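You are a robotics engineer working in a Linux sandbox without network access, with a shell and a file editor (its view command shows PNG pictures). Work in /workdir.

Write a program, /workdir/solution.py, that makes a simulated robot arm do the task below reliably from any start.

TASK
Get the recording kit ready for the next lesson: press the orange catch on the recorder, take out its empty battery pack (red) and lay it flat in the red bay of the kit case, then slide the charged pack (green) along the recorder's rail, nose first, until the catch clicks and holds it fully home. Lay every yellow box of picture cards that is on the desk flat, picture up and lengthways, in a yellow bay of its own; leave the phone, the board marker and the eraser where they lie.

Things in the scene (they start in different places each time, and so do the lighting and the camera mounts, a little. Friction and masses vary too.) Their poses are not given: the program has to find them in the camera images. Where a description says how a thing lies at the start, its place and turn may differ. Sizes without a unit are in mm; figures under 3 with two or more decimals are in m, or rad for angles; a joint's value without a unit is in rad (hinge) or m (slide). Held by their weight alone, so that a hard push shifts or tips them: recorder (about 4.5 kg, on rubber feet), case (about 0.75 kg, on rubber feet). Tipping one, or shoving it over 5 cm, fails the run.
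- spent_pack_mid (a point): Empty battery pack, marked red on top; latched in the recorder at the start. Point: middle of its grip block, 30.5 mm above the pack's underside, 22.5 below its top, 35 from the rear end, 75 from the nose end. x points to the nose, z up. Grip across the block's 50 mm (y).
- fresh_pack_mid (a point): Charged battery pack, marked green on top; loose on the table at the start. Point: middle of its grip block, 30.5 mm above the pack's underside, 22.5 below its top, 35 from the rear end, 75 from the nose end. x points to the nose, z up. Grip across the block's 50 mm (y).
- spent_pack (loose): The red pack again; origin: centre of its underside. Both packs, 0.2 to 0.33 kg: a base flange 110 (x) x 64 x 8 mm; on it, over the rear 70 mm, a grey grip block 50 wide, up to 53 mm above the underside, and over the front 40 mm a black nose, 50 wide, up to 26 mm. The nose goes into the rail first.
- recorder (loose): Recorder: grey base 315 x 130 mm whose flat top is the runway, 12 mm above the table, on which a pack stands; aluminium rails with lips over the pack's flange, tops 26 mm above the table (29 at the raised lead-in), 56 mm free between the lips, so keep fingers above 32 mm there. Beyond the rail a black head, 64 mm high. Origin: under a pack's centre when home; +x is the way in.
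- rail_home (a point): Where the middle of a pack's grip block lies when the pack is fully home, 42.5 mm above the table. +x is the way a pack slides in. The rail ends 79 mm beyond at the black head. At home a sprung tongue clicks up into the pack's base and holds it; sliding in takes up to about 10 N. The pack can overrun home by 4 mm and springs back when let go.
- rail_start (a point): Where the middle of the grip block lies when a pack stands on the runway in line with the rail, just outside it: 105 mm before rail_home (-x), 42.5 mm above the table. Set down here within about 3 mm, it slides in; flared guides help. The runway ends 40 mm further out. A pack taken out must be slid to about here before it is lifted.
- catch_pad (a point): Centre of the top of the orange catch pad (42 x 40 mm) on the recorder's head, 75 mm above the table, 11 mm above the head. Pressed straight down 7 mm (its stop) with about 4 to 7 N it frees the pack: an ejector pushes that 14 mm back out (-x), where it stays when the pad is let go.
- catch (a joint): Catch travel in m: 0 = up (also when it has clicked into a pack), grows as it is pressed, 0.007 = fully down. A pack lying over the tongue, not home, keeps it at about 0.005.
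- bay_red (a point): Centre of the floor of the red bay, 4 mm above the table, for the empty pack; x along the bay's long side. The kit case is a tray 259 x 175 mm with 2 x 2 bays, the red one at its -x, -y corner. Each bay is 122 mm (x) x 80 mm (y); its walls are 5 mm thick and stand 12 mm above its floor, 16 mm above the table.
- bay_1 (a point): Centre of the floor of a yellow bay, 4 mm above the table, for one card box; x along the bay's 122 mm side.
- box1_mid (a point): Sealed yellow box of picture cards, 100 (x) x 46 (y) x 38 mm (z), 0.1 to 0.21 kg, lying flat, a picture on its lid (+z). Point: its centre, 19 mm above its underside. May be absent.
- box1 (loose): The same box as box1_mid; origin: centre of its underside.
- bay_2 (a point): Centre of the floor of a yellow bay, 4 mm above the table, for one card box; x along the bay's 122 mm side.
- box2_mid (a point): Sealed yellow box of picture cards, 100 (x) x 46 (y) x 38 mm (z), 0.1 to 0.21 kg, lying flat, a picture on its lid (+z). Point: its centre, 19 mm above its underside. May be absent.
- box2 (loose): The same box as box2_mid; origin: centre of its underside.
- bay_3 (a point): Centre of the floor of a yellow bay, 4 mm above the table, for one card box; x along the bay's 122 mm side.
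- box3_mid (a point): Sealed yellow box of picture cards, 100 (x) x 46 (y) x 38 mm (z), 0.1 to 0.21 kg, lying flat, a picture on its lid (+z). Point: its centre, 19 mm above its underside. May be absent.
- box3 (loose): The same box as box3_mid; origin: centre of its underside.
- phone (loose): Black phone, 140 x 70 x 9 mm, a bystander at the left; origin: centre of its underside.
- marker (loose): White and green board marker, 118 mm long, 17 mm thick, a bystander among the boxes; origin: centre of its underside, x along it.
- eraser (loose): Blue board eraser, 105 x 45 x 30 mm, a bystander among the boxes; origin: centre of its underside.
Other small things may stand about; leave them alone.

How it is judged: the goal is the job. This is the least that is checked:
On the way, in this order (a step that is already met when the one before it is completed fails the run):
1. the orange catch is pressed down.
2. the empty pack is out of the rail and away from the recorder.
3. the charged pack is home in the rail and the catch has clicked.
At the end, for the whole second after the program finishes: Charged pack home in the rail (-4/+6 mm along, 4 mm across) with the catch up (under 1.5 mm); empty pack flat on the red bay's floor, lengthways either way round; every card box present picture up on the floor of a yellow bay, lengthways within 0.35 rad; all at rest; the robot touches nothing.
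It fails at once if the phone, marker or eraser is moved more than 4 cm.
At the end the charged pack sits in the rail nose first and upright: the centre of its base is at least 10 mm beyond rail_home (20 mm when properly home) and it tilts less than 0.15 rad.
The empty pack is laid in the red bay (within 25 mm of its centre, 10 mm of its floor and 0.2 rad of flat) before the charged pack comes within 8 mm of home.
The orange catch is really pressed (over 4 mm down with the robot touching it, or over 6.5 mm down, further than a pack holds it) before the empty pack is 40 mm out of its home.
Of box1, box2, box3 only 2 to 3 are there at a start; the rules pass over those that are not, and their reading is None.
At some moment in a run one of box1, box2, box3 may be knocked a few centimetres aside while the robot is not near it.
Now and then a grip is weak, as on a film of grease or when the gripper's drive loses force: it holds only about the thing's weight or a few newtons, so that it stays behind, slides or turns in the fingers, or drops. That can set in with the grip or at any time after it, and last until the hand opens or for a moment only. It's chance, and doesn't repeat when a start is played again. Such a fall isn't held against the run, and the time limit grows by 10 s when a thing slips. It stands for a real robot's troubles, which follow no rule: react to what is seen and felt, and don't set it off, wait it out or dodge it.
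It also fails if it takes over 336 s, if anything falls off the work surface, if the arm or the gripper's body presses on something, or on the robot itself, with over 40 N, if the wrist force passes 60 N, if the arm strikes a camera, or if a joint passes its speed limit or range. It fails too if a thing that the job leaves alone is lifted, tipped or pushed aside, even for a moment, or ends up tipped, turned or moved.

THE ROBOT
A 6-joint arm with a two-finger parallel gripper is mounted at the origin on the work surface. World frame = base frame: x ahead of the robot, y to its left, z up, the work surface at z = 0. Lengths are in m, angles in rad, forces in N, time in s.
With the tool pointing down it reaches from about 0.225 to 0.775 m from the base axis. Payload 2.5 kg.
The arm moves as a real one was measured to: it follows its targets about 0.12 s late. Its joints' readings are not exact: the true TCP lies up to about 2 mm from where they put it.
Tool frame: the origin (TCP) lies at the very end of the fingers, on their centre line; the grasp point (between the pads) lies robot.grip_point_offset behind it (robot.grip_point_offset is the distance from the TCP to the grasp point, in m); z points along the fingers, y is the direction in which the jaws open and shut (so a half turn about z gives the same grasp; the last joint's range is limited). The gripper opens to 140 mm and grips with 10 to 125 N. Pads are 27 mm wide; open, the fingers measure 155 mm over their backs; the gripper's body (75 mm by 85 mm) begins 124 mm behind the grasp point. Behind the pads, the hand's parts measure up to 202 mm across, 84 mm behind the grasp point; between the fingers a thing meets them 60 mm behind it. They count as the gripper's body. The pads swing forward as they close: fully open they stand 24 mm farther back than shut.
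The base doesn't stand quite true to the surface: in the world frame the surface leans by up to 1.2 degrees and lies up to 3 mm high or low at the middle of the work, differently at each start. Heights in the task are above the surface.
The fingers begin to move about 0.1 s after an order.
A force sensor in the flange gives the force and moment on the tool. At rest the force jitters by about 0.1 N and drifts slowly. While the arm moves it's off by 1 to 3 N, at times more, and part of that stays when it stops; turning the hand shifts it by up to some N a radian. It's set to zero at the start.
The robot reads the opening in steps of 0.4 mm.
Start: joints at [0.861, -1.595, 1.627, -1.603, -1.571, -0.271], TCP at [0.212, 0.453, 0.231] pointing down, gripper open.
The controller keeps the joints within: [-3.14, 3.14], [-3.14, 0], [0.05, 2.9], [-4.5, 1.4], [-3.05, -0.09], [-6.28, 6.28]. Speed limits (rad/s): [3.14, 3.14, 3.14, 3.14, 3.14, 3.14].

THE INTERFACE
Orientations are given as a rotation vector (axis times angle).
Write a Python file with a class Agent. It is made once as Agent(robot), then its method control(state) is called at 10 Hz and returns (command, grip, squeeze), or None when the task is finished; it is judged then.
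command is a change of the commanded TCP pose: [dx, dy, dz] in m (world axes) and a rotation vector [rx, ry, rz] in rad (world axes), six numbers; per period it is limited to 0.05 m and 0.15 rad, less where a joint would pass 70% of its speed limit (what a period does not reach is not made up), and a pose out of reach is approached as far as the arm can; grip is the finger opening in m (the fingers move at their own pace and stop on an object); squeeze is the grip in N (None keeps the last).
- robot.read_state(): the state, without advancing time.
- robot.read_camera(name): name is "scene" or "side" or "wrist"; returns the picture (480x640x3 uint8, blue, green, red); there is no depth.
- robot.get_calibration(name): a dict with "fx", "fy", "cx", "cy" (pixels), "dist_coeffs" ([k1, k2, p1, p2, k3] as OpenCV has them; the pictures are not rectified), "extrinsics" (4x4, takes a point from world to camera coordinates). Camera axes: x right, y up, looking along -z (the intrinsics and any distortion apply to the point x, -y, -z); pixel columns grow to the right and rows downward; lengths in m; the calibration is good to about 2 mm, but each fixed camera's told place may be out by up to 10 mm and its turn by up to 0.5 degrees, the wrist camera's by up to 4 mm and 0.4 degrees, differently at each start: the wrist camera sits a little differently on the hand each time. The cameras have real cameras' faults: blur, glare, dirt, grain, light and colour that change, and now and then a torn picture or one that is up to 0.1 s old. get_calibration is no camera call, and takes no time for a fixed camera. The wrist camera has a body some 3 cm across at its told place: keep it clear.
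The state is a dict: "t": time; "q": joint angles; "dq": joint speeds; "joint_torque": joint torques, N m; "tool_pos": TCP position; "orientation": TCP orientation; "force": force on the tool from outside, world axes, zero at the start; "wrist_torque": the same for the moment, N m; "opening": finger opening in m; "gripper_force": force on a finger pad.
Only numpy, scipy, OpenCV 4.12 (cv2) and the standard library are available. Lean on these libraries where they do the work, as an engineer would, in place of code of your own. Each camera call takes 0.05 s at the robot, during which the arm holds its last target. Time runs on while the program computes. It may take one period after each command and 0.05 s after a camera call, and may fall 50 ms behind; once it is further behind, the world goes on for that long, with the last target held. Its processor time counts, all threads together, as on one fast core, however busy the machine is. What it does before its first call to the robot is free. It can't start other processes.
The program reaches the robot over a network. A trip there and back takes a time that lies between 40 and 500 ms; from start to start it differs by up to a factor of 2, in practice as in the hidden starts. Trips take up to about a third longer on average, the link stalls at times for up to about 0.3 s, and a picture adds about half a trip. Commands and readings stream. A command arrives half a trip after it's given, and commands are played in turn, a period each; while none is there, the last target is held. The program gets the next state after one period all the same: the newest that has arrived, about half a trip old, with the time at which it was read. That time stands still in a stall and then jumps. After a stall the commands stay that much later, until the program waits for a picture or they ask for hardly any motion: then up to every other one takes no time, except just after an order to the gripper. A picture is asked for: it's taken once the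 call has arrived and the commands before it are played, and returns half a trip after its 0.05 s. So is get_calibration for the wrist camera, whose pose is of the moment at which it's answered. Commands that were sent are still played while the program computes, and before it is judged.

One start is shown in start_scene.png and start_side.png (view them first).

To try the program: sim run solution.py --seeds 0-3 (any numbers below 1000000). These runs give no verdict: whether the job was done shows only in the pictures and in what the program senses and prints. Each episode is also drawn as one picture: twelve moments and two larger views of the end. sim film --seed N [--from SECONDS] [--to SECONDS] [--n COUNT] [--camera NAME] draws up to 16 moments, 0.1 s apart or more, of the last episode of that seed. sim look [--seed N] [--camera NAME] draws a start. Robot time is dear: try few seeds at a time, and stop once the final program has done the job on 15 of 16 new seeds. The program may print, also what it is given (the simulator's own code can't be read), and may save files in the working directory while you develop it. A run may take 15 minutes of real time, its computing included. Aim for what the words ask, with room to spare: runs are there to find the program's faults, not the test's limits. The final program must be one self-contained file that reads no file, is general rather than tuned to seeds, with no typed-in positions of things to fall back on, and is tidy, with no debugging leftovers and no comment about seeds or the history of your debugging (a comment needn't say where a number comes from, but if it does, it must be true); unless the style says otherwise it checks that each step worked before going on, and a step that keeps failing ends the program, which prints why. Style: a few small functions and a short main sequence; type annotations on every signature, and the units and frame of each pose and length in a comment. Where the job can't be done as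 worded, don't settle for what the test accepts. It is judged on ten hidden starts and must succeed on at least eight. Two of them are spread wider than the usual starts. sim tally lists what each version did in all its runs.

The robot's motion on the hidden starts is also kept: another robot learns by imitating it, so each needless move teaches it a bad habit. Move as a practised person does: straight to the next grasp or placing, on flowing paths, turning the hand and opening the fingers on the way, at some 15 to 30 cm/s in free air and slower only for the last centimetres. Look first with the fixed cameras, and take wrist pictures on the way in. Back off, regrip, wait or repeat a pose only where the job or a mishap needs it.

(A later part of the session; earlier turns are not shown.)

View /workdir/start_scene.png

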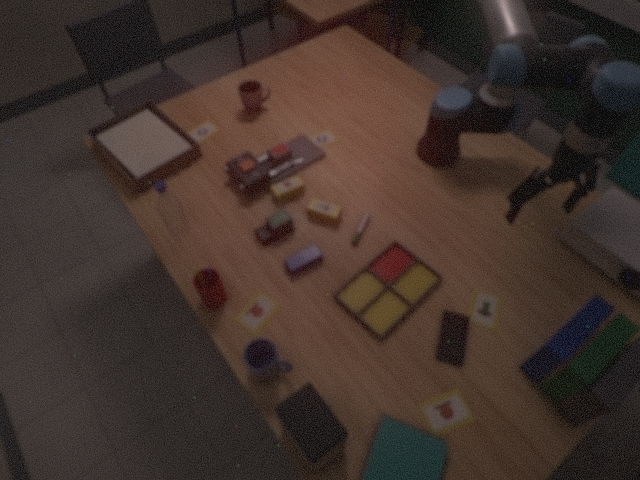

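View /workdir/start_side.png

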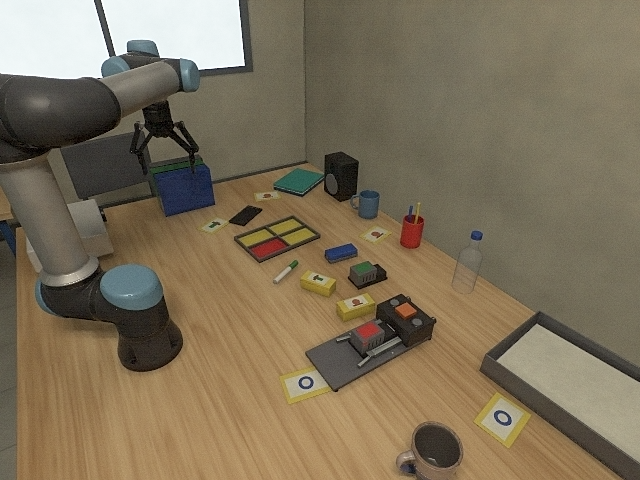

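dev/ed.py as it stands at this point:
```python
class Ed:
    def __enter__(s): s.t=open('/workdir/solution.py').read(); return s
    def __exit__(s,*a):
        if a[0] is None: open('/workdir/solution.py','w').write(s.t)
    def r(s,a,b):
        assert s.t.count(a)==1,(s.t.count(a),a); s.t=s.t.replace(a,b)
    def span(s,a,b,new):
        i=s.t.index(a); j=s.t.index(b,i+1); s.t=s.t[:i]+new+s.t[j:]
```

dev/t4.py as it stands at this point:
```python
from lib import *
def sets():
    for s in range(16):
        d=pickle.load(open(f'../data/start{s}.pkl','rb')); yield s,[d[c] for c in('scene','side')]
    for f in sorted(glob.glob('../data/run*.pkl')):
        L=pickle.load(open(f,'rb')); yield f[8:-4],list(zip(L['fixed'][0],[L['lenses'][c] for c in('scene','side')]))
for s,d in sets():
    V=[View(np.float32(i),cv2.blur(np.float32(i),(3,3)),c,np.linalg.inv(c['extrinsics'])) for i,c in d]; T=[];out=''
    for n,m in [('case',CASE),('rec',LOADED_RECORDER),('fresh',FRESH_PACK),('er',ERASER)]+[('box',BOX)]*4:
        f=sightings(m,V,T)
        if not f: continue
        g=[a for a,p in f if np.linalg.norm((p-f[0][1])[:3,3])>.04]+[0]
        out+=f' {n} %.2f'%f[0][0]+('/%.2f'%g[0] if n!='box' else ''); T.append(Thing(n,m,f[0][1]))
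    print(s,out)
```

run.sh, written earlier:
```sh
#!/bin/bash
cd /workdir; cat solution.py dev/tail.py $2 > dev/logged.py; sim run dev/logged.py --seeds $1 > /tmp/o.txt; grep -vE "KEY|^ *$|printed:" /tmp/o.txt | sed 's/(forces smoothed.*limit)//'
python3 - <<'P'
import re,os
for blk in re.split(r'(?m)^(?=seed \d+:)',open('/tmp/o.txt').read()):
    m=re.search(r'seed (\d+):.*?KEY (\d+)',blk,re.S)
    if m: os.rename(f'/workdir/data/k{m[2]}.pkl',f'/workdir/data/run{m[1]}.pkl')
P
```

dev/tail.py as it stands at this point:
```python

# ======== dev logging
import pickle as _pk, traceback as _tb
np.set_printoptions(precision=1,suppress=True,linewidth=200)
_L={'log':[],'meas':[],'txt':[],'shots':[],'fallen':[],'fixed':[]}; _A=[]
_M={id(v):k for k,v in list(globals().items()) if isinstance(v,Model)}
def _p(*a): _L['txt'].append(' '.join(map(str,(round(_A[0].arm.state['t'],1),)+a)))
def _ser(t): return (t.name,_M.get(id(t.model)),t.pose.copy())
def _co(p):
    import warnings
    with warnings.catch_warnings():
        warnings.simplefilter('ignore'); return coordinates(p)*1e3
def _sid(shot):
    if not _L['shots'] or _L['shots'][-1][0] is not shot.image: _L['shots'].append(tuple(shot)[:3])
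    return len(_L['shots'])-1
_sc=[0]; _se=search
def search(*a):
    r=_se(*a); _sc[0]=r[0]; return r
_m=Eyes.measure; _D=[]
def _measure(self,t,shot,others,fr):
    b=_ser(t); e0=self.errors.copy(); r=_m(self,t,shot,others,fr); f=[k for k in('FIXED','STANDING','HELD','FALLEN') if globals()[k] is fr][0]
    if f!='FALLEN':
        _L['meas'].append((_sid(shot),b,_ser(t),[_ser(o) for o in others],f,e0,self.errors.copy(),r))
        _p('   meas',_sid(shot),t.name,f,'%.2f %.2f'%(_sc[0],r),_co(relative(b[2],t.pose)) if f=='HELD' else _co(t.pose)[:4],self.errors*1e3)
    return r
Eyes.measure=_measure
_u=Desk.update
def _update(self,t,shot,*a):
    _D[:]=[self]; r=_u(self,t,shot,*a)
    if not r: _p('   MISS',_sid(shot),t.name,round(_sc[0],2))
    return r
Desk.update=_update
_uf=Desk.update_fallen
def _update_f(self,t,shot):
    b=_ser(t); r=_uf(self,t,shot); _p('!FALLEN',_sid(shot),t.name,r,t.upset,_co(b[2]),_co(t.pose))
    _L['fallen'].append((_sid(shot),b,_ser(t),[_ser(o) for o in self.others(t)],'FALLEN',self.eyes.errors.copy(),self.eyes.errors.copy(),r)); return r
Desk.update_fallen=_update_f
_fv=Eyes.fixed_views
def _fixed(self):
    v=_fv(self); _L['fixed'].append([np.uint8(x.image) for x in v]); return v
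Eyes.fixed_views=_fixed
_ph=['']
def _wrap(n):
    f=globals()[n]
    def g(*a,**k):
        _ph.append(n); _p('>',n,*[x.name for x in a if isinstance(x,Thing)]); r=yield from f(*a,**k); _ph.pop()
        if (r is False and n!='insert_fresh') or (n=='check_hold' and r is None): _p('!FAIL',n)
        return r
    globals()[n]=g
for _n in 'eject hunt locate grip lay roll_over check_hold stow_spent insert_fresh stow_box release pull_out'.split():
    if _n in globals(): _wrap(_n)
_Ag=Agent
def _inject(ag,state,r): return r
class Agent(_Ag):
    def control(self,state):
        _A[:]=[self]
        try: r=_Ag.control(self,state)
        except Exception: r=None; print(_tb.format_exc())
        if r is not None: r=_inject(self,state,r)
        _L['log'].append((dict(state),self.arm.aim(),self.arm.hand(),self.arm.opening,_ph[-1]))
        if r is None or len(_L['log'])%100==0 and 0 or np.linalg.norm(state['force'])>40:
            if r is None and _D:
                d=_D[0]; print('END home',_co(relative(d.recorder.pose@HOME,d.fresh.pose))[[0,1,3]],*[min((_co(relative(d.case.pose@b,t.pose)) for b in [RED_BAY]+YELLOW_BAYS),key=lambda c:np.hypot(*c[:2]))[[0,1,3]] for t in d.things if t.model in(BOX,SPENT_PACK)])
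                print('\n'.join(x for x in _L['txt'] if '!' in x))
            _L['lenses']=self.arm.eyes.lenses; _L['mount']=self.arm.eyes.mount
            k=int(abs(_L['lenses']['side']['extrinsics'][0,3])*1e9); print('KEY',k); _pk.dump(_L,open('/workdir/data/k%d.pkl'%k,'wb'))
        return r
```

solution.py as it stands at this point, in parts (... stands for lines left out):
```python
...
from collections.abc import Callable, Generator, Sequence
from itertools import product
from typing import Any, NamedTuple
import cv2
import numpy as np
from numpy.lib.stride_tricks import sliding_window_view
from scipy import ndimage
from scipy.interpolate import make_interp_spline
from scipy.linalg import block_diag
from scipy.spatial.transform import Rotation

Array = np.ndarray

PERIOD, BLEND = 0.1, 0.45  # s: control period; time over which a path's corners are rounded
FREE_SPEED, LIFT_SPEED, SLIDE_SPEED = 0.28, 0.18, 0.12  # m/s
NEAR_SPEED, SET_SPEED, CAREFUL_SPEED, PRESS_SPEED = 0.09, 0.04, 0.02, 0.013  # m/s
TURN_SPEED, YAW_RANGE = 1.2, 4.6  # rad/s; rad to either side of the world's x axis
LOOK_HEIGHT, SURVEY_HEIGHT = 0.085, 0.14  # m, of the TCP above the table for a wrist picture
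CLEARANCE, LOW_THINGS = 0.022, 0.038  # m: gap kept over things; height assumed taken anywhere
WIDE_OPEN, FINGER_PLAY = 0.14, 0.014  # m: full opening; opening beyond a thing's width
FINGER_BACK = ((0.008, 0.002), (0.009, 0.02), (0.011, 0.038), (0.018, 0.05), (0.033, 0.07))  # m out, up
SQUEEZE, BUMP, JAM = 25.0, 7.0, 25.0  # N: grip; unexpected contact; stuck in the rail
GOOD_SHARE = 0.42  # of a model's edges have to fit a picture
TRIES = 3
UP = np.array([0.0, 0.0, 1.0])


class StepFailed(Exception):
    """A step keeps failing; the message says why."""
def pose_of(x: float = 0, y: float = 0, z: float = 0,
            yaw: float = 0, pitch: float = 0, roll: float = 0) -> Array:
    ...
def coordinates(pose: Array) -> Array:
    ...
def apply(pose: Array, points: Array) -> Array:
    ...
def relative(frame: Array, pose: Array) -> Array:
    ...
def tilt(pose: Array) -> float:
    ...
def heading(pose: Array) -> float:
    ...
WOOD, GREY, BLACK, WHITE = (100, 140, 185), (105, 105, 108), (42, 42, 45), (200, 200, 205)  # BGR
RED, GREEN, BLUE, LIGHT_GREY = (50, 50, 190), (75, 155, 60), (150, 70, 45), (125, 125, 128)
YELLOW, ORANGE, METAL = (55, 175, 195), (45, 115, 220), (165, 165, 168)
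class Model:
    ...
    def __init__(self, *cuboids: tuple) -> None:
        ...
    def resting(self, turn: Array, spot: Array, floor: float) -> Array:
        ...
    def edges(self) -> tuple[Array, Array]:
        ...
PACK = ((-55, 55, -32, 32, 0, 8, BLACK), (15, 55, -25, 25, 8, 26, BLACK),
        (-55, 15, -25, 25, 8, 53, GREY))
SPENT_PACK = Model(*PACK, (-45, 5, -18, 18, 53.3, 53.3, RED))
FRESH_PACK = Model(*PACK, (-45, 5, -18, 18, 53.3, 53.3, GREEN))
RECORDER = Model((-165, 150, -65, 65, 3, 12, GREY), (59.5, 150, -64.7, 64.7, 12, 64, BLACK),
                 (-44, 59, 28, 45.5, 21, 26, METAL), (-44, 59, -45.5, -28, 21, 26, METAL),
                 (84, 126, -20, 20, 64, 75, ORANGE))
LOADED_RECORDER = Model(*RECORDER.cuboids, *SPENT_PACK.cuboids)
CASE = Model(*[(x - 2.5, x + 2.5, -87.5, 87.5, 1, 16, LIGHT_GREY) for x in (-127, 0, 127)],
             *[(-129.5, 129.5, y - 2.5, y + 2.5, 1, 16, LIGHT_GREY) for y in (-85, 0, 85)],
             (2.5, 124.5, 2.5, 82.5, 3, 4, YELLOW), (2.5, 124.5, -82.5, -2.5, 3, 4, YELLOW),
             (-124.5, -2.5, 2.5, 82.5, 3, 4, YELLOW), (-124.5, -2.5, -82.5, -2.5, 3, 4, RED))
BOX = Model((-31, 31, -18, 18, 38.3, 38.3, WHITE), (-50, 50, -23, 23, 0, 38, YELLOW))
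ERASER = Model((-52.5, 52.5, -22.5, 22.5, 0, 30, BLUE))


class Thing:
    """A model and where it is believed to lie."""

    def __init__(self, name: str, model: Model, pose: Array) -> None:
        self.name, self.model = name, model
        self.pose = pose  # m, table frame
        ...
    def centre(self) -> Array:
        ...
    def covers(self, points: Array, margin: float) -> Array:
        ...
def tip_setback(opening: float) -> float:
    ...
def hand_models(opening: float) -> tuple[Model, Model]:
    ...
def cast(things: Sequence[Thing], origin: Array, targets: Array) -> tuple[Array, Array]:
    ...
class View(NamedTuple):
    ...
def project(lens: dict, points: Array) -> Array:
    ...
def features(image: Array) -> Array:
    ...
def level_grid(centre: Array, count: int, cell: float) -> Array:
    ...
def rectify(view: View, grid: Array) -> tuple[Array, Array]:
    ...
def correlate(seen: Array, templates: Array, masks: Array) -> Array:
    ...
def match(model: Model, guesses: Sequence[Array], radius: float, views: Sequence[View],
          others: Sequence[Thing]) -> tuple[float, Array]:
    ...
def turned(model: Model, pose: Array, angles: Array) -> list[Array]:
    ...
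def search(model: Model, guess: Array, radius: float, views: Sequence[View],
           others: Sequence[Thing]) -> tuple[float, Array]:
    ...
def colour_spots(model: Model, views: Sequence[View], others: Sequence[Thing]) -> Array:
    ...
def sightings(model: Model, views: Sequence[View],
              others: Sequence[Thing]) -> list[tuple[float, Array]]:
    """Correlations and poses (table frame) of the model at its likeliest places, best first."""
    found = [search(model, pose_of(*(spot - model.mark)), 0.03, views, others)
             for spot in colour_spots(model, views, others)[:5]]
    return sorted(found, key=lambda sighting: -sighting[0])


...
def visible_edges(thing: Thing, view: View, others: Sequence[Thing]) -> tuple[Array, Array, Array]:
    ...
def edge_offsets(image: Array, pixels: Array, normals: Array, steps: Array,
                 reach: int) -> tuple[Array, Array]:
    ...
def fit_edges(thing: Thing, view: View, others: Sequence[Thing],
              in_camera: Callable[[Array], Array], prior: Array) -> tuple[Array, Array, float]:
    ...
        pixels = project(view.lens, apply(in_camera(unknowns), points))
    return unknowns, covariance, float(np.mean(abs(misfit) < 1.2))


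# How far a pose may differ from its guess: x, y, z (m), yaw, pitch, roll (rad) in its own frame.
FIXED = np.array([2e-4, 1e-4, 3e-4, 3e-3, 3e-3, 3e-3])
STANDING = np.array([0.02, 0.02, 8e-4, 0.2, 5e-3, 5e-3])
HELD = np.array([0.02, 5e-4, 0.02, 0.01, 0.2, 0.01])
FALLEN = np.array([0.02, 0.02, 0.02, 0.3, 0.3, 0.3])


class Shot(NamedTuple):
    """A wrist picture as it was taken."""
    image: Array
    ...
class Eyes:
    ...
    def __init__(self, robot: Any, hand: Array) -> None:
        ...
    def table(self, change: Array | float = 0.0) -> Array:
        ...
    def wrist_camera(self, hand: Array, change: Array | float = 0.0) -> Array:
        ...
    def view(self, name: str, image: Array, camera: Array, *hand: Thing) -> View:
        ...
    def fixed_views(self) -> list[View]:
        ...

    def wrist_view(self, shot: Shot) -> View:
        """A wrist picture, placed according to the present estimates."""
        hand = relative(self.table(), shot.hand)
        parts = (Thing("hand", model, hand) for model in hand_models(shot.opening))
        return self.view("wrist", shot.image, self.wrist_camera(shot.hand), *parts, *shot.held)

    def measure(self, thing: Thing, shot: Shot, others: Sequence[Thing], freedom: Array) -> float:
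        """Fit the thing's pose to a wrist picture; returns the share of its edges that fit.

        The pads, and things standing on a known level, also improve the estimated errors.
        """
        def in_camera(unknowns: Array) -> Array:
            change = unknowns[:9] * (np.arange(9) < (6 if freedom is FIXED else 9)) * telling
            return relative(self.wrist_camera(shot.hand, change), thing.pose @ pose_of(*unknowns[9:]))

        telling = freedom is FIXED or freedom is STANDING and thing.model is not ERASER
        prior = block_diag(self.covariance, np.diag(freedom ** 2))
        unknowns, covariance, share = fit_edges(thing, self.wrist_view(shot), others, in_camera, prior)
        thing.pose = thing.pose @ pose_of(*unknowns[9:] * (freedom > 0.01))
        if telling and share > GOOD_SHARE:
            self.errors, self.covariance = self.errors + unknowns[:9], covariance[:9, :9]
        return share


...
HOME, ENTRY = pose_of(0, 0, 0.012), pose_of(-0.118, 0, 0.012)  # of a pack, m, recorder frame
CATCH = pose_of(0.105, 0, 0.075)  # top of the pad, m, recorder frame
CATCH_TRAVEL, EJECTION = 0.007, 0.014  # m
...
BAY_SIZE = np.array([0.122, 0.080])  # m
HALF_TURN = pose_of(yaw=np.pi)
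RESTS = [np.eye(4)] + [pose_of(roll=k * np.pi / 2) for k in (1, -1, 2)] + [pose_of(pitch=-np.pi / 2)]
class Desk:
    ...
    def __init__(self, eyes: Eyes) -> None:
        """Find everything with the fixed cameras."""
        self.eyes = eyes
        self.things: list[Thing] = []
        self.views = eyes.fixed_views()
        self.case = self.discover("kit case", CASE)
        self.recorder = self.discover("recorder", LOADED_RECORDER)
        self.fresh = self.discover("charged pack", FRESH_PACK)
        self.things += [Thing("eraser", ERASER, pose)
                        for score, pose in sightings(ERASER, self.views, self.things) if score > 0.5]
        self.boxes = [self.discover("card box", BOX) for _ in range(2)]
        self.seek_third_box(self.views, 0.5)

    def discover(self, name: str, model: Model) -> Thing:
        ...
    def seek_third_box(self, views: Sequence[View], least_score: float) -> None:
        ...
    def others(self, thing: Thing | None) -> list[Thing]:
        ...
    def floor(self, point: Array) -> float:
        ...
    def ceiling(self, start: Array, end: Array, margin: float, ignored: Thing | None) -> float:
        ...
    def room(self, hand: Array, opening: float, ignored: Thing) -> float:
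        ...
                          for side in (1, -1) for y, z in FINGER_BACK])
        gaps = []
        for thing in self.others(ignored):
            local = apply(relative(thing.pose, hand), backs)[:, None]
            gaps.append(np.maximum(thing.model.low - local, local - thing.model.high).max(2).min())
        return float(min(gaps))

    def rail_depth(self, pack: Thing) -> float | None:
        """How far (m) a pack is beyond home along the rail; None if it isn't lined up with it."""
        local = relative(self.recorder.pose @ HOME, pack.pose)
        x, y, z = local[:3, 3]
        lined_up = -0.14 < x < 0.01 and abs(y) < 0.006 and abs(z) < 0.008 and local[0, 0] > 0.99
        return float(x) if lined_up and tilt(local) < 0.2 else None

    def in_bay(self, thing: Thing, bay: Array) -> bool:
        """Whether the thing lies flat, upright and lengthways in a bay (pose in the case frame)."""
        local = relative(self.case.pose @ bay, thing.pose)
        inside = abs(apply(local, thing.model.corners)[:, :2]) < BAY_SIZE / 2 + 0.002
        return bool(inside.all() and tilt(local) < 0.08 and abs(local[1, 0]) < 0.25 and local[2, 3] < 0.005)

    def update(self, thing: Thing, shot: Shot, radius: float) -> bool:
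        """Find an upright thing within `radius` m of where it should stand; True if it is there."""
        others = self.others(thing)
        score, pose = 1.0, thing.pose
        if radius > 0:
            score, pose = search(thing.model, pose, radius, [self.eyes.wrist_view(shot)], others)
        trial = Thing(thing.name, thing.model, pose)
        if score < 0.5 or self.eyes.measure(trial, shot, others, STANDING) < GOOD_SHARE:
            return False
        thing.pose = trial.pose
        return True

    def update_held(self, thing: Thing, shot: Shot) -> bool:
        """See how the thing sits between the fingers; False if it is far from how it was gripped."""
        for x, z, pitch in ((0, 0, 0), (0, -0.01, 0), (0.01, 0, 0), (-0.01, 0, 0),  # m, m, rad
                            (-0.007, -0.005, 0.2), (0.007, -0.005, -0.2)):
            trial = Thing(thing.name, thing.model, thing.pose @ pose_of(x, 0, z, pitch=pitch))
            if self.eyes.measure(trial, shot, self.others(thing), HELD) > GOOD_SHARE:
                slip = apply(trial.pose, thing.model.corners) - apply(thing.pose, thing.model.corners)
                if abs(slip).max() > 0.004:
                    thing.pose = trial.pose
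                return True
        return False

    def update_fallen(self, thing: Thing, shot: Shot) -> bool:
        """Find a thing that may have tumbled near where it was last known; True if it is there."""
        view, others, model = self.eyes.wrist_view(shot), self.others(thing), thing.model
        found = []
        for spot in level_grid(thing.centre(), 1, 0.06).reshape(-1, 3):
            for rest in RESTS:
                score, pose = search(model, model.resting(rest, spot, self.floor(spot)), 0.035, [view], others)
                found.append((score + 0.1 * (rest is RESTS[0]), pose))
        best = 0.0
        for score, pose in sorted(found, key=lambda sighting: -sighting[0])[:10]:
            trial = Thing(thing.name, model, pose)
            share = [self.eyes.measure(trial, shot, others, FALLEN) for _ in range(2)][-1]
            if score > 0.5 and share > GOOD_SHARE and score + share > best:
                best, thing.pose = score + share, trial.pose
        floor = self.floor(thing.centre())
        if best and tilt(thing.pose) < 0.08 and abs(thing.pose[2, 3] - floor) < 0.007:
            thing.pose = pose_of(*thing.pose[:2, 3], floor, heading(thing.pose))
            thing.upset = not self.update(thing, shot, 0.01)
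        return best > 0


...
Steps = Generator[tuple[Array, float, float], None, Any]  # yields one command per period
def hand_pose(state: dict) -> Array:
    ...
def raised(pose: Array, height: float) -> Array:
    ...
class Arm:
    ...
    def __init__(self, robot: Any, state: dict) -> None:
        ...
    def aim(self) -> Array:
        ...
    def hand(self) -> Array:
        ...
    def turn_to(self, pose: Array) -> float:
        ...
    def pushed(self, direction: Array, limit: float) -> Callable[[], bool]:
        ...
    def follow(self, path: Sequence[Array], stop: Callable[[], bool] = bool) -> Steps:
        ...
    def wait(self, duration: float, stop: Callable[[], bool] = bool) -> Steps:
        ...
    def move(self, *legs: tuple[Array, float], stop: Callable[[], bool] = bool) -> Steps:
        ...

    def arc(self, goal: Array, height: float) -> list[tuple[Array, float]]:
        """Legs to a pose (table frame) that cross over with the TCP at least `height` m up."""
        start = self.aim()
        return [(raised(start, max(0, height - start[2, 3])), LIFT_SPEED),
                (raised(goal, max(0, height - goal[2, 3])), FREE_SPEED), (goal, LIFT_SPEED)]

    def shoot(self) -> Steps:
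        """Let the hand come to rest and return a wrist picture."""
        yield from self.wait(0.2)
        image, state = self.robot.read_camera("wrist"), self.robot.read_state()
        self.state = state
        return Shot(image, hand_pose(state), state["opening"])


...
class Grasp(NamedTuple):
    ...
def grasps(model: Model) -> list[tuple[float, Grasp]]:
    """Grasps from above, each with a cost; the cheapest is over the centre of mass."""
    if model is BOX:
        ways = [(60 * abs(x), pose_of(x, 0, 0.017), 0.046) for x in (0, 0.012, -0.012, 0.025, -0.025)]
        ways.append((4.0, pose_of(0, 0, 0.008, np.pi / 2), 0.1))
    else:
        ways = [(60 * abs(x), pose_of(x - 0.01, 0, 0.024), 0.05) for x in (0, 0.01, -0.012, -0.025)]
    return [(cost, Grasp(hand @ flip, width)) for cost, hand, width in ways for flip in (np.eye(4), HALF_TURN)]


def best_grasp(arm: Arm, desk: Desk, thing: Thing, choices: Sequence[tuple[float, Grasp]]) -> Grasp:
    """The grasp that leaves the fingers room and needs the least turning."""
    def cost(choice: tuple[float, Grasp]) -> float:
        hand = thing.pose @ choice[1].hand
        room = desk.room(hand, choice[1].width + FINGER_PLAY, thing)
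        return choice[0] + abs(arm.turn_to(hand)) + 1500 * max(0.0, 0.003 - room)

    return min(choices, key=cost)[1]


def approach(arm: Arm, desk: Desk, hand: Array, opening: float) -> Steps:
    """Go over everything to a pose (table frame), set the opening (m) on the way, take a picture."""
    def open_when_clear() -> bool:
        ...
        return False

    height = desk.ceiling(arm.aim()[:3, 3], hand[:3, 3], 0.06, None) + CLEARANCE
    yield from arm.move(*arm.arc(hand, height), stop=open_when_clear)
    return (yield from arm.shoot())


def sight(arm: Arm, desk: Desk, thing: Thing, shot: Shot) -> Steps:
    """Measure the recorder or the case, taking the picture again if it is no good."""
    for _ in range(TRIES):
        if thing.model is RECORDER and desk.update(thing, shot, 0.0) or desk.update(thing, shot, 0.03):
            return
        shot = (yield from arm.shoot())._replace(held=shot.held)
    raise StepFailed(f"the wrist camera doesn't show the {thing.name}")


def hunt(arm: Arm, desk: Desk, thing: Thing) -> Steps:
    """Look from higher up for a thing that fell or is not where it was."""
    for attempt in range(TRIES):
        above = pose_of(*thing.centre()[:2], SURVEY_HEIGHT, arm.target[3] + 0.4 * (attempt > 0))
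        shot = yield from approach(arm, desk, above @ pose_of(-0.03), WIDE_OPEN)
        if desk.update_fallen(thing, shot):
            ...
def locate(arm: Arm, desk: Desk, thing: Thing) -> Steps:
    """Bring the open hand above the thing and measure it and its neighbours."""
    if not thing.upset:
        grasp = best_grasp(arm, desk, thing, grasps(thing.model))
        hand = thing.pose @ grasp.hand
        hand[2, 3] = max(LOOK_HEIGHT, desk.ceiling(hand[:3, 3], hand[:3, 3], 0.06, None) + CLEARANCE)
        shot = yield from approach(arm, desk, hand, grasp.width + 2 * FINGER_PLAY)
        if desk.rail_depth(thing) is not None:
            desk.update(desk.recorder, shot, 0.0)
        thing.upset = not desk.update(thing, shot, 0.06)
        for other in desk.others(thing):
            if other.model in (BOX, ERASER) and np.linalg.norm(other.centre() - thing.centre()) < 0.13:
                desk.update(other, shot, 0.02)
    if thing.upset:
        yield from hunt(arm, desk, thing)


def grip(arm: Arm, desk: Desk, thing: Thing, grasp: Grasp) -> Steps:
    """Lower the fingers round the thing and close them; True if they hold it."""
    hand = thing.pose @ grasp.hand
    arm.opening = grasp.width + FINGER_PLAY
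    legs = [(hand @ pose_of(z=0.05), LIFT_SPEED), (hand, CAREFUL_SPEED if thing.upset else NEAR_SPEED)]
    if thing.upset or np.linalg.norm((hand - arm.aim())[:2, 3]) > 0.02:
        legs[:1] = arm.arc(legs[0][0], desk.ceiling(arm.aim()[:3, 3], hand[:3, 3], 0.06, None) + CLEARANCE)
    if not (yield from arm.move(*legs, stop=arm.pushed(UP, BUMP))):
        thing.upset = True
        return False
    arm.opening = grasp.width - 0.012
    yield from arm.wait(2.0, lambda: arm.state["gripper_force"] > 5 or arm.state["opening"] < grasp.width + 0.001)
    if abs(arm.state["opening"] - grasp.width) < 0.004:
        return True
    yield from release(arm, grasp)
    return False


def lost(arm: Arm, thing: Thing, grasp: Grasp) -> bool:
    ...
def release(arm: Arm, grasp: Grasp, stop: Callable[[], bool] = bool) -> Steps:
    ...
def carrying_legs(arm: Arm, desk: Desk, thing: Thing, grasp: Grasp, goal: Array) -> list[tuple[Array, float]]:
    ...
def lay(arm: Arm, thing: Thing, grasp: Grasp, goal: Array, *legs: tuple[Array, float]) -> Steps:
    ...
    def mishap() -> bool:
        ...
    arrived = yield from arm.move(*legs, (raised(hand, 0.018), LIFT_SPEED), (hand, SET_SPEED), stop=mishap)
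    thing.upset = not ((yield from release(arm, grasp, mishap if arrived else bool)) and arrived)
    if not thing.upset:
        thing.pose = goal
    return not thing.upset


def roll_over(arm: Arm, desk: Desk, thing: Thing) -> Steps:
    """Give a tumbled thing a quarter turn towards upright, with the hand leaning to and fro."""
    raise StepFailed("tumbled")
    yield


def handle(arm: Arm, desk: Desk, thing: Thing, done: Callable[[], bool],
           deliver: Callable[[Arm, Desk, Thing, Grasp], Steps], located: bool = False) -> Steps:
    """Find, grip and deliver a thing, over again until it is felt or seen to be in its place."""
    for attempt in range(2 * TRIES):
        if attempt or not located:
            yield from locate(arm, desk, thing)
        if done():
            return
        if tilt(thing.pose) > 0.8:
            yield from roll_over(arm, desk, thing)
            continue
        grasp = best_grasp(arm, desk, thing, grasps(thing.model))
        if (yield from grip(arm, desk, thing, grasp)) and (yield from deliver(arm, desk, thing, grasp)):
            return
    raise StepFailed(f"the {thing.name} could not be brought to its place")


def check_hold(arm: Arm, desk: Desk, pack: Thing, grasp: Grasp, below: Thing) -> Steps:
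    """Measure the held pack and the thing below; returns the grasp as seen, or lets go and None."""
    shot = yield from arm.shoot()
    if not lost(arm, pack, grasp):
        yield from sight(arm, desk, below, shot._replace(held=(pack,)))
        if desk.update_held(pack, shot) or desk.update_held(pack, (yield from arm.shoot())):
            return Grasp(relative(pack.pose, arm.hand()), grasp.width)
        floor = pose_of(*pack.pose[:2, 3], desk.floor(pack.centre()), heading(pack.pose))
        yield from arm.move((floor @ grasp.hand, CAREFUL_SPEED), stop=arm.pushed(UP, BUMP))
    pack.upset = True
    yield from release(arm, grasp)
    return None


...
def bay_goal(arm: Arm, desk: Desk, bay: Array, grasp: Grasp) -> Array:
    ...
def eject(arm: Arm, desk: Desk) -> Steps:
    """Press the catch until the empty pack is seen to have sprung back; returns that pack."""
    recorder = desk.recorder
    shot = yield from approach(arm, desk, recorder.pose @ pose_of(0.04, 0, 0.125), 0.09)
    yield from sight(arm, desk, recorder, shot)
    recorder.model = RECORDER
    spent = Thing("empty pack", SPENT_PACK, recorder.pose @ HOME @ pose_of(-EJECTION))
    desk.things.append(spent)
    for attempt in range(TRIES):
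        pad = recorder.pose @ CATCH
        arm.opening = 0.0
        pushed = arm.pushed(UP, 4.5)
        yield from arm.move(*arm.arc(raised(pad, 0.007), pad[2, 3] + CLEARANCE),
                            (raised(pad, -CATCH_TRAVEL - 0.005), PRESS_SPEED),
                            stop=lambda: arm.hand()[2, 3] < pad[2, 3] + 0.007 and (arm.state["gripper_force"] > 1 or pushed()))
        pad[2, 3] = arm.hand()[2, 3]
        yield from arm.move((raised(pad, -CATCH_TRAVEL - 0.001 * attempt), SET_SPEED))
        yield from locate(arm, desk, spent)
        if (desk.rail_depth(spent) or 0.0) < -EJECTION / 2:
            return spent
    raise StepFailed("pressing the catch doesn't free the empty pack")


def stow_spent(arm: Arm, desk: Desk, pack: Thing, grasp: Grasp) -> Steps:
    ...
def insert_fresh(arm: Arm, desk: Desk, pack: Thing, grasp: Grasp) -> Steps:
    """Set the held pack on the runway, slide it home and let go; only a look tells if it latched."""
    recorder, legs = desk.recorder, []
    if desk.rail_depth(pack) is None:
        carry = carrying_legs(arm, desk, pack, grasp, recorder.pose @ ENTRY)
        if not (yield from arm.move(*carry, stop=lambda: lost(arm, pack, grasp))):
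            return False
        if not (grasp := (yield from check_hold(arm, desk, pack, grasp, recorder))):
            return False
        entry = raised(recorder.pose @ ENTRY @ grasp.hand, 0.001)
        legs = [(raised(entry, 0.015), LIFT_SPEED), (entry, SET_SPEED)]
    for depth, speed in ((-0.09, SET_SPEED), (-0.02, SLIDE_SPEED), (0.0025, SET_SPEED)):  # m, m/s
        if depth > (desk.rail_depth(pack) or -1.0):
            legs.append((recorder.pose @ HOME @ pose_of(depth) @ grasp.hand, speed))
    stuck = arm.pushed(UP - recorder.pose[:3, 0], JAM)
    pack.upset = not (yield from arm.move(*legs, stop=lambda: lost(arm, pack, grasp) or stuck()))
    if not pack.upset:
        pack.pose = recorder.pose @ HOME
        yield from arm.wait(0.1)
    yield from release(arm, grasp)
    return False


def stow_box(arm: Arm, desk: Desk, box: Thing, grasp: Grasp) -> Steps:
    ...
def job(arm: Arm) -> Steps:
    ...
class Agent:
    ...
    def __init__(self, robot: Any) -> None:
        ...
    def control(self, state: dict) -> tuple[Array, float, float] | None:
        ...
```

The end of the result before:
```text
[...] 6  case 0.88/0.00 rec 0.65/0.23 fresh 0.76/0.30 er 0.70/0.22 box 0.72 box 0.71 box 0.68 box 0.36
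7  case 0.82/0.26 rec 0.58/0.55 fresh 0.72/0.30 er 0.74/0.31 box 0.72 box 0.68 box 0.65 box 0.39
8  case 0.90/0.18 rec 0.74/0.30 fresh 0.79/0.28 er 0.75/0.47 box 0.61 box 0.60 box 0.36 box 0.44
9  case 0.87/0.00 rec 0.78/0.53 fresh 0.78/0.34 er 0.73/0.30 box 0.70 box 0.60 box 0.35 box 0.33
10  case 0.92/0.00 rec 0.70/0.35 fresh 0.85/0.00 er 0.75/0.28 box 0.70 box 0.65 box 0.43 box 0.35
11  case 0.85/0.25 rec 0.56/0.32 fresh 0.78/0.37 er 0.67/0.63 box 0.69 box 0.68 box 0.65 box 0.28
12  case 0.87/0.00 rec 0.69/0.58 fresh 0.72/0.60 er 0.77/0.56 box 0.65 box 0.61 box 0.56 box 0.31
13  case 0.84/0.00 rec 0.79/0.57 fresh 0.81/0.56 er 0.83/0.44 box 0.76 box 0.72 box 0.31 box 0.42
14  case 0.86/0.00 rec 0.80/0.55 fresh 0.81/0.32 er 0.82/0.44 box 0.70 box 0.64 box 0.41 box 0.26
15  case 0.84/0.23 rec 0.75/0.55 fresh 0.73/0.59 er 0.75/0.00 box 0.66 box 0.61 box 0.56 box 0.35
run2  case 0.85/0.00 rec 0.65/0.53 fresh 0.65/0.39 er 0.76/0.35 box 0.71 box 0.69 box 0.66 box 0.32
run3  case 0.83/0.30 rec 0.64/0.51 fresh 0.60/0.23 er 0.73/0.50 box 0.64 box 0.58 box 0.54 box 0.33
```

```bash
cd /workdir/dev; python3 - <<'E'
from ed import Ed
with Ed() as e:
    e.r("GOOD_SHARE = 0.42  # of a model's edges have to fit a picture","FAIR_SHARE, GOOD_SHARE = 0.55, 0.65  # of a model's edges fit a picture: believed; beyond doubt")
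    e.r("STANDING) < GOOD_SHARE","STANDING) < FAIR_SHARE"); e.r("score > 0.5 and share > GOOD_SHARE","score > 0.5 and share > FAIR_SHARE")
    e.r("= 0.09, 0.04, 0.02, 0.013","= 0.1, 0.04, 0.014"); e.t=e.t.replace(", PRESS_SPEED =", " =").replace("PRESS_SPEED","CAREFUL_SPEED")
    e.r("= 25.0, 7.0, 25.0","= 18.0, 7.0, 25.0"); e.r("= 0.085, 0.14","= 0.085, 0.155")
    e.r("pose_of(x, 0, 0.017)","pose_of(x, 0, 0.019)"); e.r("0, 0.024), 0.05)","0, 0.026), 0.05)"); e.r("pose_of(0, 0, 0.008, np.pi / 2)","pose_of(0, 0, 0.010, np.pi / 2)")
    e.r("0, 30, BLUE))\n","0, 30, BLUE))\nMARKER = Model((-59, 20, -7, 7, 2, 15, WHITE), (20, 59, -8, 8, 1, 16, GREEN))\n")
    e.r('''    return sorted(found, key=lambda sighting: -sighting[0])
''','''    spine = model.centre + np.outer([-0.4, -0.2, 0, 0.2, 0.4], [model.size[0], 0, 0])
    return sorted(((score, pose) for score, pose in found
                   if not any(thing.covers(apply(pose, spine), 0.0).any() for thing in others)),
                  key=lambda sighting: -sighting[0])
''')
    e.r('''        self.seek_third_box(self.views, 0.5)
''','''        self.seek_third_box(self.views, 0.48)
        self.things += [Thing("marker", MARKER, pose)
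                        for _, pose in sightings(MARKER, self.views, self.things)[:1]]
''')
    e.r('''        thing.pose = trial.pose
        return True

    def update_held''','''        thing.pose = trial.pose
        if self.rail_depth(thing) > -0.08:
            thing.pose = self.recorder.pose @ HOME @ pose_of(self.rail_depth(thing))
        return True

    def update_held''')
    e.r('''-> float | None:
        """How far (m) a pack is beyond home along the rail; None if it isn't lined up with it."""''','''-> float:
        """How far (m) a pack is beyond home along the rail; -inf if it isn't lined up with it."""''')
    e.r("< 0.2 else None","< 0.2 else -np.inf")
    import re
    e.t=re.sub(r"\((desk\.rail_depth\([\w.]+\)) or -?[01]\.0\)",r"\1",e.t)
    e.span("    def update_held","    def update_fallen",'''    def update_held(self, thing: Thing, shot: Shot) -> bool:
        """See whether and how the thing has slipped between the fingers; False if that's unclear."""
        others = self.others(thing)
        share = self.eyes.measure(thing, shot, others, HELD)
        if share < GOOD_SHARE:
            trials = [Thing(thing.name, thing.model, thing.pose @ pose_of(x, 0, z, pitch=pitch))
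                      for x, z, pitch in SLIPS]
            shares = [self.eyes.measure(trial, shot, others, SLIPPED) for trial in trials]
            best = trials[np.argmax(shares)]
            slipped = self.eyes.measure(best, shot, others, SLIPPED)
            if slipped > max(share + 0.12, FAIR_SHARE):
                thing.pose, share = best.pose, slipped
        return share > FAIR_SHARE

    def level(self, thing: Thing) -> Array:
        """The thing's pose (table frame) if it stood upright on the floor beneath it."""
        return pose_of(*thing.pose[:2, 3], self.floor(thing.centre()), heading(thing.pose))

''')
    e.span("        floor = self.floor(thing.centre())\n        if best","        return best > 0",'''        offset = relative(self.level(thing), thing.pose)
        if best and tilt(offset) < 0.08 and abs(offset[2, 3]) < 0.006:
            thing.pose = self.level(thing)
            thing.upset = not self.update(thing, shot, 0.0)
''')
    e.r("HELD = np.array([0.02, 5e-4, 0.02, 0.01, 0.2, 0.01])","HELD = np.array([1e-3, 5e-4, 1e-3, 5e-3, 0.01, 5e-3])\nSLIPPED = np.array([0.02, 5e-4, 0.02, 5e-3, 0.2, 5e-3])")
    e.r("RESTS = [","SLIPS = list(product(np.arange(-0.036, 0.04, 0.009), (0, -0.012), (0, -0.25, 0.25)))  # x, z (m), pitch\nRESTS = [")
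    e.r('''        self.state = state
        return Shot''','''        self.state = state
        if np.linalg.norm(state["tool_pos"] - self.target[:3]) > 0.008 and abs(state["dq"]).max() < 0.015:
            self.target = np.r_[state["tool_pos"], self.target[3:]]  # the target was out of reach
        return Shot''')
    e.r('''    def shoot(self)''','''    def back_off(self) -> Steps:
        """Take the target back at once to just above where a contact was felt."""
        yield from self.follow([np.r_[self.target[:2], min(self.state["tool_pos"][2] + 0.003, self.target[2] + 0.04),
                                      self.target[3:]]])

    def shoot(self)''')
    e.r('''stop=arm.pushed(UP, BUMP))):
        thing.upset = True
''','''stop=arm.pushed(UP, BUMP))):
        yield from arm.back_off()
        thing.upset = True
''')
    e.r("pose_of(z=0.05), LIFT_SPEED","pose_of(z=0.04), LIFT_SPEED")
    e.span("def sight(","def hunt(",'''def sight(arm: Arm, desk: Desk, thing: Thing, shot: Shot) -> Steps:
    """Measure the recorder or the case, trying new pictures and a wider search if need be."""
    for radius in (0.0 if thing.model is RECORDER else 0.03, 0.03, 0.06, 0.15):  # m
        if desk.update(thing, shot, radius):
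            return
        shot = (yield from arm.shoot())._replace(held=shot.held)
    raise StepFailed(f"the wrist camera doesn't show the {thing.name}")


''')
    e.r('''        floor = pose_of(*pack.pose[:2, 3], desk.floor(pack.centre()), heading(pack.pose))
        yield from arm.move((floor @ grasp.hand, CAREFUL_SPEED), stop=arm.pushed(UP, BUMP))''','''        yield from arm.move((desk.level(pack) @ grasp.hand, SET_SPEED), stop=arm.pushed(UP, BUMP))''')
    e.span("def roll_over(","def handle(",'''def roll_over(arm: Arm, desk: Desk, thing: Thing) -> Steps:
    """Pick up a tumbled thing and set it down leaning, so that it tips a quarter turn upright."""
    ups = thing.pose[2, :3]  # how far each of its axes points up
    top = abs(ups).argmax()
    z, y = np.eye(3)[top] * np.sign(ups[top]), np.eye(3)[int(top == 0)]  # hand axes, own frame
    y = -y if np.cross(y, z)[2] < 0 else y  # the camera and the thing's top turn upwards together
    width = thing.model.size[0] if y[0] else grasps(thing.model)[0][1].width
    hand = pose_of(*[thing.model.mark[0] * abs(y[1]), 0, 0.019] - z * (tip_setback(width) + 0.003))
    hand[:3, :3] = np.c_[np.cross(y, z), y, z]
    grasp = Grasp(hand, width)
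    if not (yield from grip(arm, desk, thing, grasp)):
        return
    spot, yaw = desk.clearing(thing)
    leaning = pose_of(yaw=yaw, pitch=-ROLL_LEAN) @ np.linalg.inv(hand)
    goal = thing.model.resting(leaning, spot, 0.003)
    over = raised(goal, desk.ceiling(thing.centre(), spot, 0.12, thing) + CLEARANCE) @ hand
    yield from lay(arm, thing, grasp, goal, *arm.arc(over, over[2, 3]))
    yield from arm.move((arm.aim() @ pose_of(0.03, 0, 0.03), LIFT_SPEED))
    thing.upset = True


''')
    e.r('''    def rail_depth(''','''    def clearing(self, ignored: Thing) -> tuple[Array, float]:
        """The freest spot (m, table frame) between recorder and case, and a hand heading (rad)
        across the arm at which there is room to lean the hand back over that spot."""
        spots = level_grid((self.case.centre() + self.recorder.centre()) / 2, 8, 0.02).reshape(-1, 3)
        spots = np.repeat(spots[abs(np.hypot(*spots.T[:2]) - 0.5) < 0.14], 2, axis=0)
        yaws = np.arctan2(spots[:, 1], spots[:, 0]) + np.resize([1, -1], len(spots)) * np.pi / 2
        behind = spots - 0.08 * np.c_[np.cos(yaws), np.sin(yaws), 0 * yaws]
        crowding = sum((3 * thing.covers(spots, margin) + thing.covers(behind, margin)) / margin ** 2
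                       for thing in self.others(ignored) for margin in (0.02, 0.04, 0.06, 0.08, 0.1))
        return spots[crowding.argmin()], yaws[crowding.argmin()]

    def rail_depth(''')
    e.r("TRIES = 3\n","ROLL_LEAN = 1.05  # rad, enough to tip a thing onto its next face\nTRIES = 3\n")
    e.r('''        grasp = best_grasp(arm, desk, thing, grasps(thing.model))
        if (yield from grip(arm, desk, thing, grasp)) and (yield from deliver(arm, desk, thing, grasp)):
            return
''','''        grasp, start = best_grasp(arm, desk, thing), thing.centre()
        if (yield from grip(arm, desk, thing, grasp)) and (yield from deliver(arm, desk, thing, grasp)):
            return
        if np.isfinite(desk.rail_depth(thing)) or np.linalg.norm((thing.centre() - start)[:2]) < 0.02:
            thing.pose, thing.upset = desk.level(thing), False  # it had no way to fall
''')
    e.r("best_grasp(arm, desk, thing, grasps(thing.model))","best_grasp(arm, desk, thing)"); e.r(", choices: Sequence[tuple[float, Grasp]]) -> Grasp",") -> Grasp"); e.r("min(choices, key=cost)","min(grasps(thing.model), key=cost)")
    e.span("    pack.upset = not (yield from arm.move(*legs","    yield from release(arm, grasp)\n    return False",'''    if (yield from arm.move(*legs, stop=lambda: lost(arm, pack, grasp) or stuck())):
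        pack.pose = recorder.pose @ HOME
        yield from arm.wait(PERIOD)
''')
    e.r("raised(pad, 0.007), pad","raised(pad, 0.009), pad"); e.r("< pad[2, 3] + 0.007 and","< pad[2, 3] + 0.009 and")
    e.span("def job(","class Agent",'''def stow(arm: Arm, desk: Desk, thing: Thing, located: bool = False) -> Steps:
    """Bring a box or the empty pack into its bay."""
    yield from handle(arm, desk, thing, desk.stowed, stow_box if thing.model is BOX else stow_spent, located)


def inspect_case(arm: Arm, desk: Desk, spent: Thing) -> Steps:
    """Withdraw to where the whole case is in view; returns what is not yet in its bay."""
    above = pose_of(*desk.case.centre()[:2], SURVEY_HEIGHT, arm.target[3]) @ pose_of(-0.085)
    shot = yield from approach(arm, desk, above, arm.opening)
    desk.update(desk.case, shot, 0.0)
    unseen = [thing for thing in (spent, *desk.boxes) if not desk.update(thing, shot, 0.02)]
    if len(desk.boxes) < len(YELLOW_BAYS):
        desk.seek_third_box(arm.eyes.fixed_views(), 0.48)
    return [thing for thing in (spent, *desk.boxes) if thing in unseen or not desk.stowed(thing)]


def job(arm: Arm) -> Steps:
    """The main sequence."""
    arm.eyes.calibrate(Shot(arm.robot.read_camera("wrist"), hand_pose(arm.state), arm.state["opening"]))
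    desk = Desk(arm.eyes)
    spent = yield from eject(arm, desk)
    yield from stow(arm, desk, spent, located=True)
    yield from handle(arm, desk, desk.fresh, desk.latched, insert_fresh)
    waiting = sorted(desk.boxes, key=lambda box: np.linalg.norm(box.centre() - desk.fresh.centre()))
    for _ in range(TRIES):
        for thing in waiting:
            yield from stow(arm, desk, thing)
        if not (waiting := (yield from inspect_case(arm, desk, spent))):
            return
    raise StepFailed(f"the {waiting[0].name} is not seen in its bay")


''')
    e.r("done: Callable[[], bool]","done: Callable[[Thing], bool]"); e.r("if done():","if done(thing):")
    e.r('''    def update(self''','''    def stowed(self, thing: Thing) -> bool:
        """Whether a box or the empty pack lies properly in a bay of its colour."""
        return any(self.in_bay(thing, bay) for bay in (YELLOW_BAYS if thing.model is BOX else [RED_BAY]))

    def latched(self, pack: Thing) -> bool:
        """Whether a pack that has been let go stays home; the ejector pushes out one that is loose."""
        return self.rail_depth(pack) > -0.004

    def update(self''')
    e.r('''    def measure(self''','''    def calibrate(self, shot: Shot) -> None:
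        """Find how the wrist camera sits on the hand from where it sees the pads."""
        self.measure(self.wrist_view(shot).hand[0], shot, [], FIXED)

    def measure(self''')
E
sed -i "s/'HELD','FALLEN') if/'HELD','FALLEN','SLIPPED') if/; s/if f!='FALLEN':/if f not in('FALLEN','SLIPPED'):/" tail.py
cat >> tail.py <<'E'
_uh=Desk.update_held
def _update_h(self,t,shot):
    b=t.pose.copy(); r=_uh(self,t,shot)
    if not r or not np.allclose(b,t.pose): _p('!HELD',_sid(shot),t.name,r,_co(relative(b,t.pose)))
    return r
Desk.update_held=_update_h
E
python3 t4.py | cut -d' ' -f1,10-; ./run.sh 3-7
```

```text
0 0.80/0.36 box 0.74 box 0.73 box 0.33 box 0.27
1 0.76/0.46 box 0.58 box 0.57 box 0.54 box 0.54
2 0.76/0.35 box 0.71 box 0.69 box 0.66 box 0.32
3 0.73/0.49 box 0.64 box 0.58 box 0.54 box 0.32
4 0.75/0.54 box 0.71 box 0.69 box 0.38 box 0.28
5 0.62/0.27 box 0.69 box 0.67 box 0.35 box 0.35
6 0.70/0.22 box 0.72 box 0.71 box 0.68 box 0.36
7 0.74/0.31 box 0.72 box 0.68 box 0.65 box 0.39
8 0.75/0.47 box 0.61 box 0.60 box 0.36 box 0.44
9 0.73/0.30 box 0.70 box 0.60 box 0.33 box 0.49
10 0.75/0.28 box 0.70 box 0.65 box 0.43 box 0.27
11 0.67/0.63 box 0.69 box 0.68 box 0.65 box 0.28
12 0.77/0.56 box 0.65 box 0.61 box 0.56 box 0.31
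13 0.83/0.44 box 0.76 box 0.72 box 0.26 box 0.21
14 0.82/0.44 box 0.70 box 0.64 box 0.41 box 0.26
15 0.75/0.00 box 0.66 box 0.61 box 0.56 box 0.29
run2 0.76/0.35 box 0.71 box 0.69 box 0.66 box 0.32
run3 0.73/0.50 box 0.64 box 0.58 box 0.54 box 0.32
seed 3: ran (62.3 s, 3.37 s of it while the program computed)
  peaks : {'wrist_N': 21.13, 'joint_speed': 0.39}
    Stopped: the card box is nowhere to be seen.
    END home [5.9 0.  0. ] [ -22.7 -213.1 1888.5] [ -17.9 -161.5 2664.9] [   0.    -0.  3141.6] [ 0.  0. -0.]
    40.8 !FALLEN 8 card box False True [ 495.1  -61.6    0.  2808.9    0.     0. ] [ 495.1  -61.6    0.  2808.9    0.     0. ]
    44.2 !FALLEN 9 card box True False [ 454.4  139.1    0.  2416.2    0.     0. ] [ 451.5  145.     0.  2379.7    0.     0. ]
    53.5 !FALLEN 11 card box False True [ 596.4    3.9    0.  1792.5    0.     0. ] [ 596.4    3.9    0.  1792.5    0.     0. ]
    56.4 !FALLEN 12 card box False True [ 596.4    3.9    0.  1792.5    0.     0. ] [ 596.4    3.9    0.  1792.5    0.     0. ]
    59.4 !FALLEN 13 card box False True [ 596.4    3.9    0.  1792.5    0.     0. ] [ 596.4    3.9    0.  1792.5    0.     0. ]
seed 4: ran (65.49 s, 1.85 s of it while the program computed)
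  peaks : {'wrist_N': 22.92, 'joint_speed': 0.27}
    END home [3.2 0.  0. ] [   -0.4     1.2 -3138.8] [-0.2  1.1  2.5] [ 1.2 -1.3 -1. ]
    14.7 !HELD 4 empty pack True [  2.5   0.   -5.7  -0.  -57.    0. ]
    37.3 !FALLEN 7 charged pack True True [ 479.1  367.9   12.  -200.1    0.     0. ] [ 477.7  364.2    1.7 -120.8   -3.9   13.4]
seed 5: ran (83.44 s, 2.79 s of it while the program computed)
  peaks : {'wrist_N': 36.57, 'joint_speed': 0.47}
    Stopped: the charged pack could not be brought to its place.
    END home [0. 0. 0.] [  58.  -190.6 2544.5] [ 113.6 -324.3 2941.8] [0. 0. 0.]
    33.5 !FALLEN 7 charged pack True True [ 454.4 -289.2   12.   -94.7    0.     0. ] [ 497.9 -280.    -0.3  134.   -41.8  -58. ]
    44.2 !FALLEN 9 charged pack True True [ 536.  -302.1   12.  -102.9    0.     0. ] [ 527.3 -296.    -2.   -14.8  107.3 -163.6]
    56.0 !FALLEN 11 charged pack True True [ 536.  -302.1   12.  -102.9    0.     0. ] [ 542.3 -295.3   11.9  -20.2  -71.  -221.6]
    66.8 !FALLEN 13 charged pack True True [ 466.6 -294.6   12.  -102.5    0.     0. ] [ 505.6 -301.8    9.1  -87.3  -28.8 -222.2]
seed 6: stopped at 86.37 s: the force at the wrist passed 60 N (86.37 s, 2.94 s of it while the program computed)
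  peaks : {'wrist_N': 63.83, 'joint_speed': 0.47}
seed 7: ran (57.26 s, 0.72 s of it while the program computed)
  peaks : {'wrist_N': 22.79, 'joint_speed': 0.51}
    END home [1.6 0.  0. ] [   -5.1     0.5 -3140.3] [   -2.8     1.6 -3135.5] [-5.8  1.6  3. ] [0.5 0.2 4.2]
seed 3 drawn, picture: /workdir/pics/film_27_3.png
seed 4 drawn, picture: /workdir/pics/film_27_4.png
seed 5 drawn, picture: /workdir/pics/film_27_5.png
seed 6 drawn, picture: /workdir/pics/film_27_6.png
seed 7 drawn, picture: /workdir/pics/film_27_7.png
5 run
```

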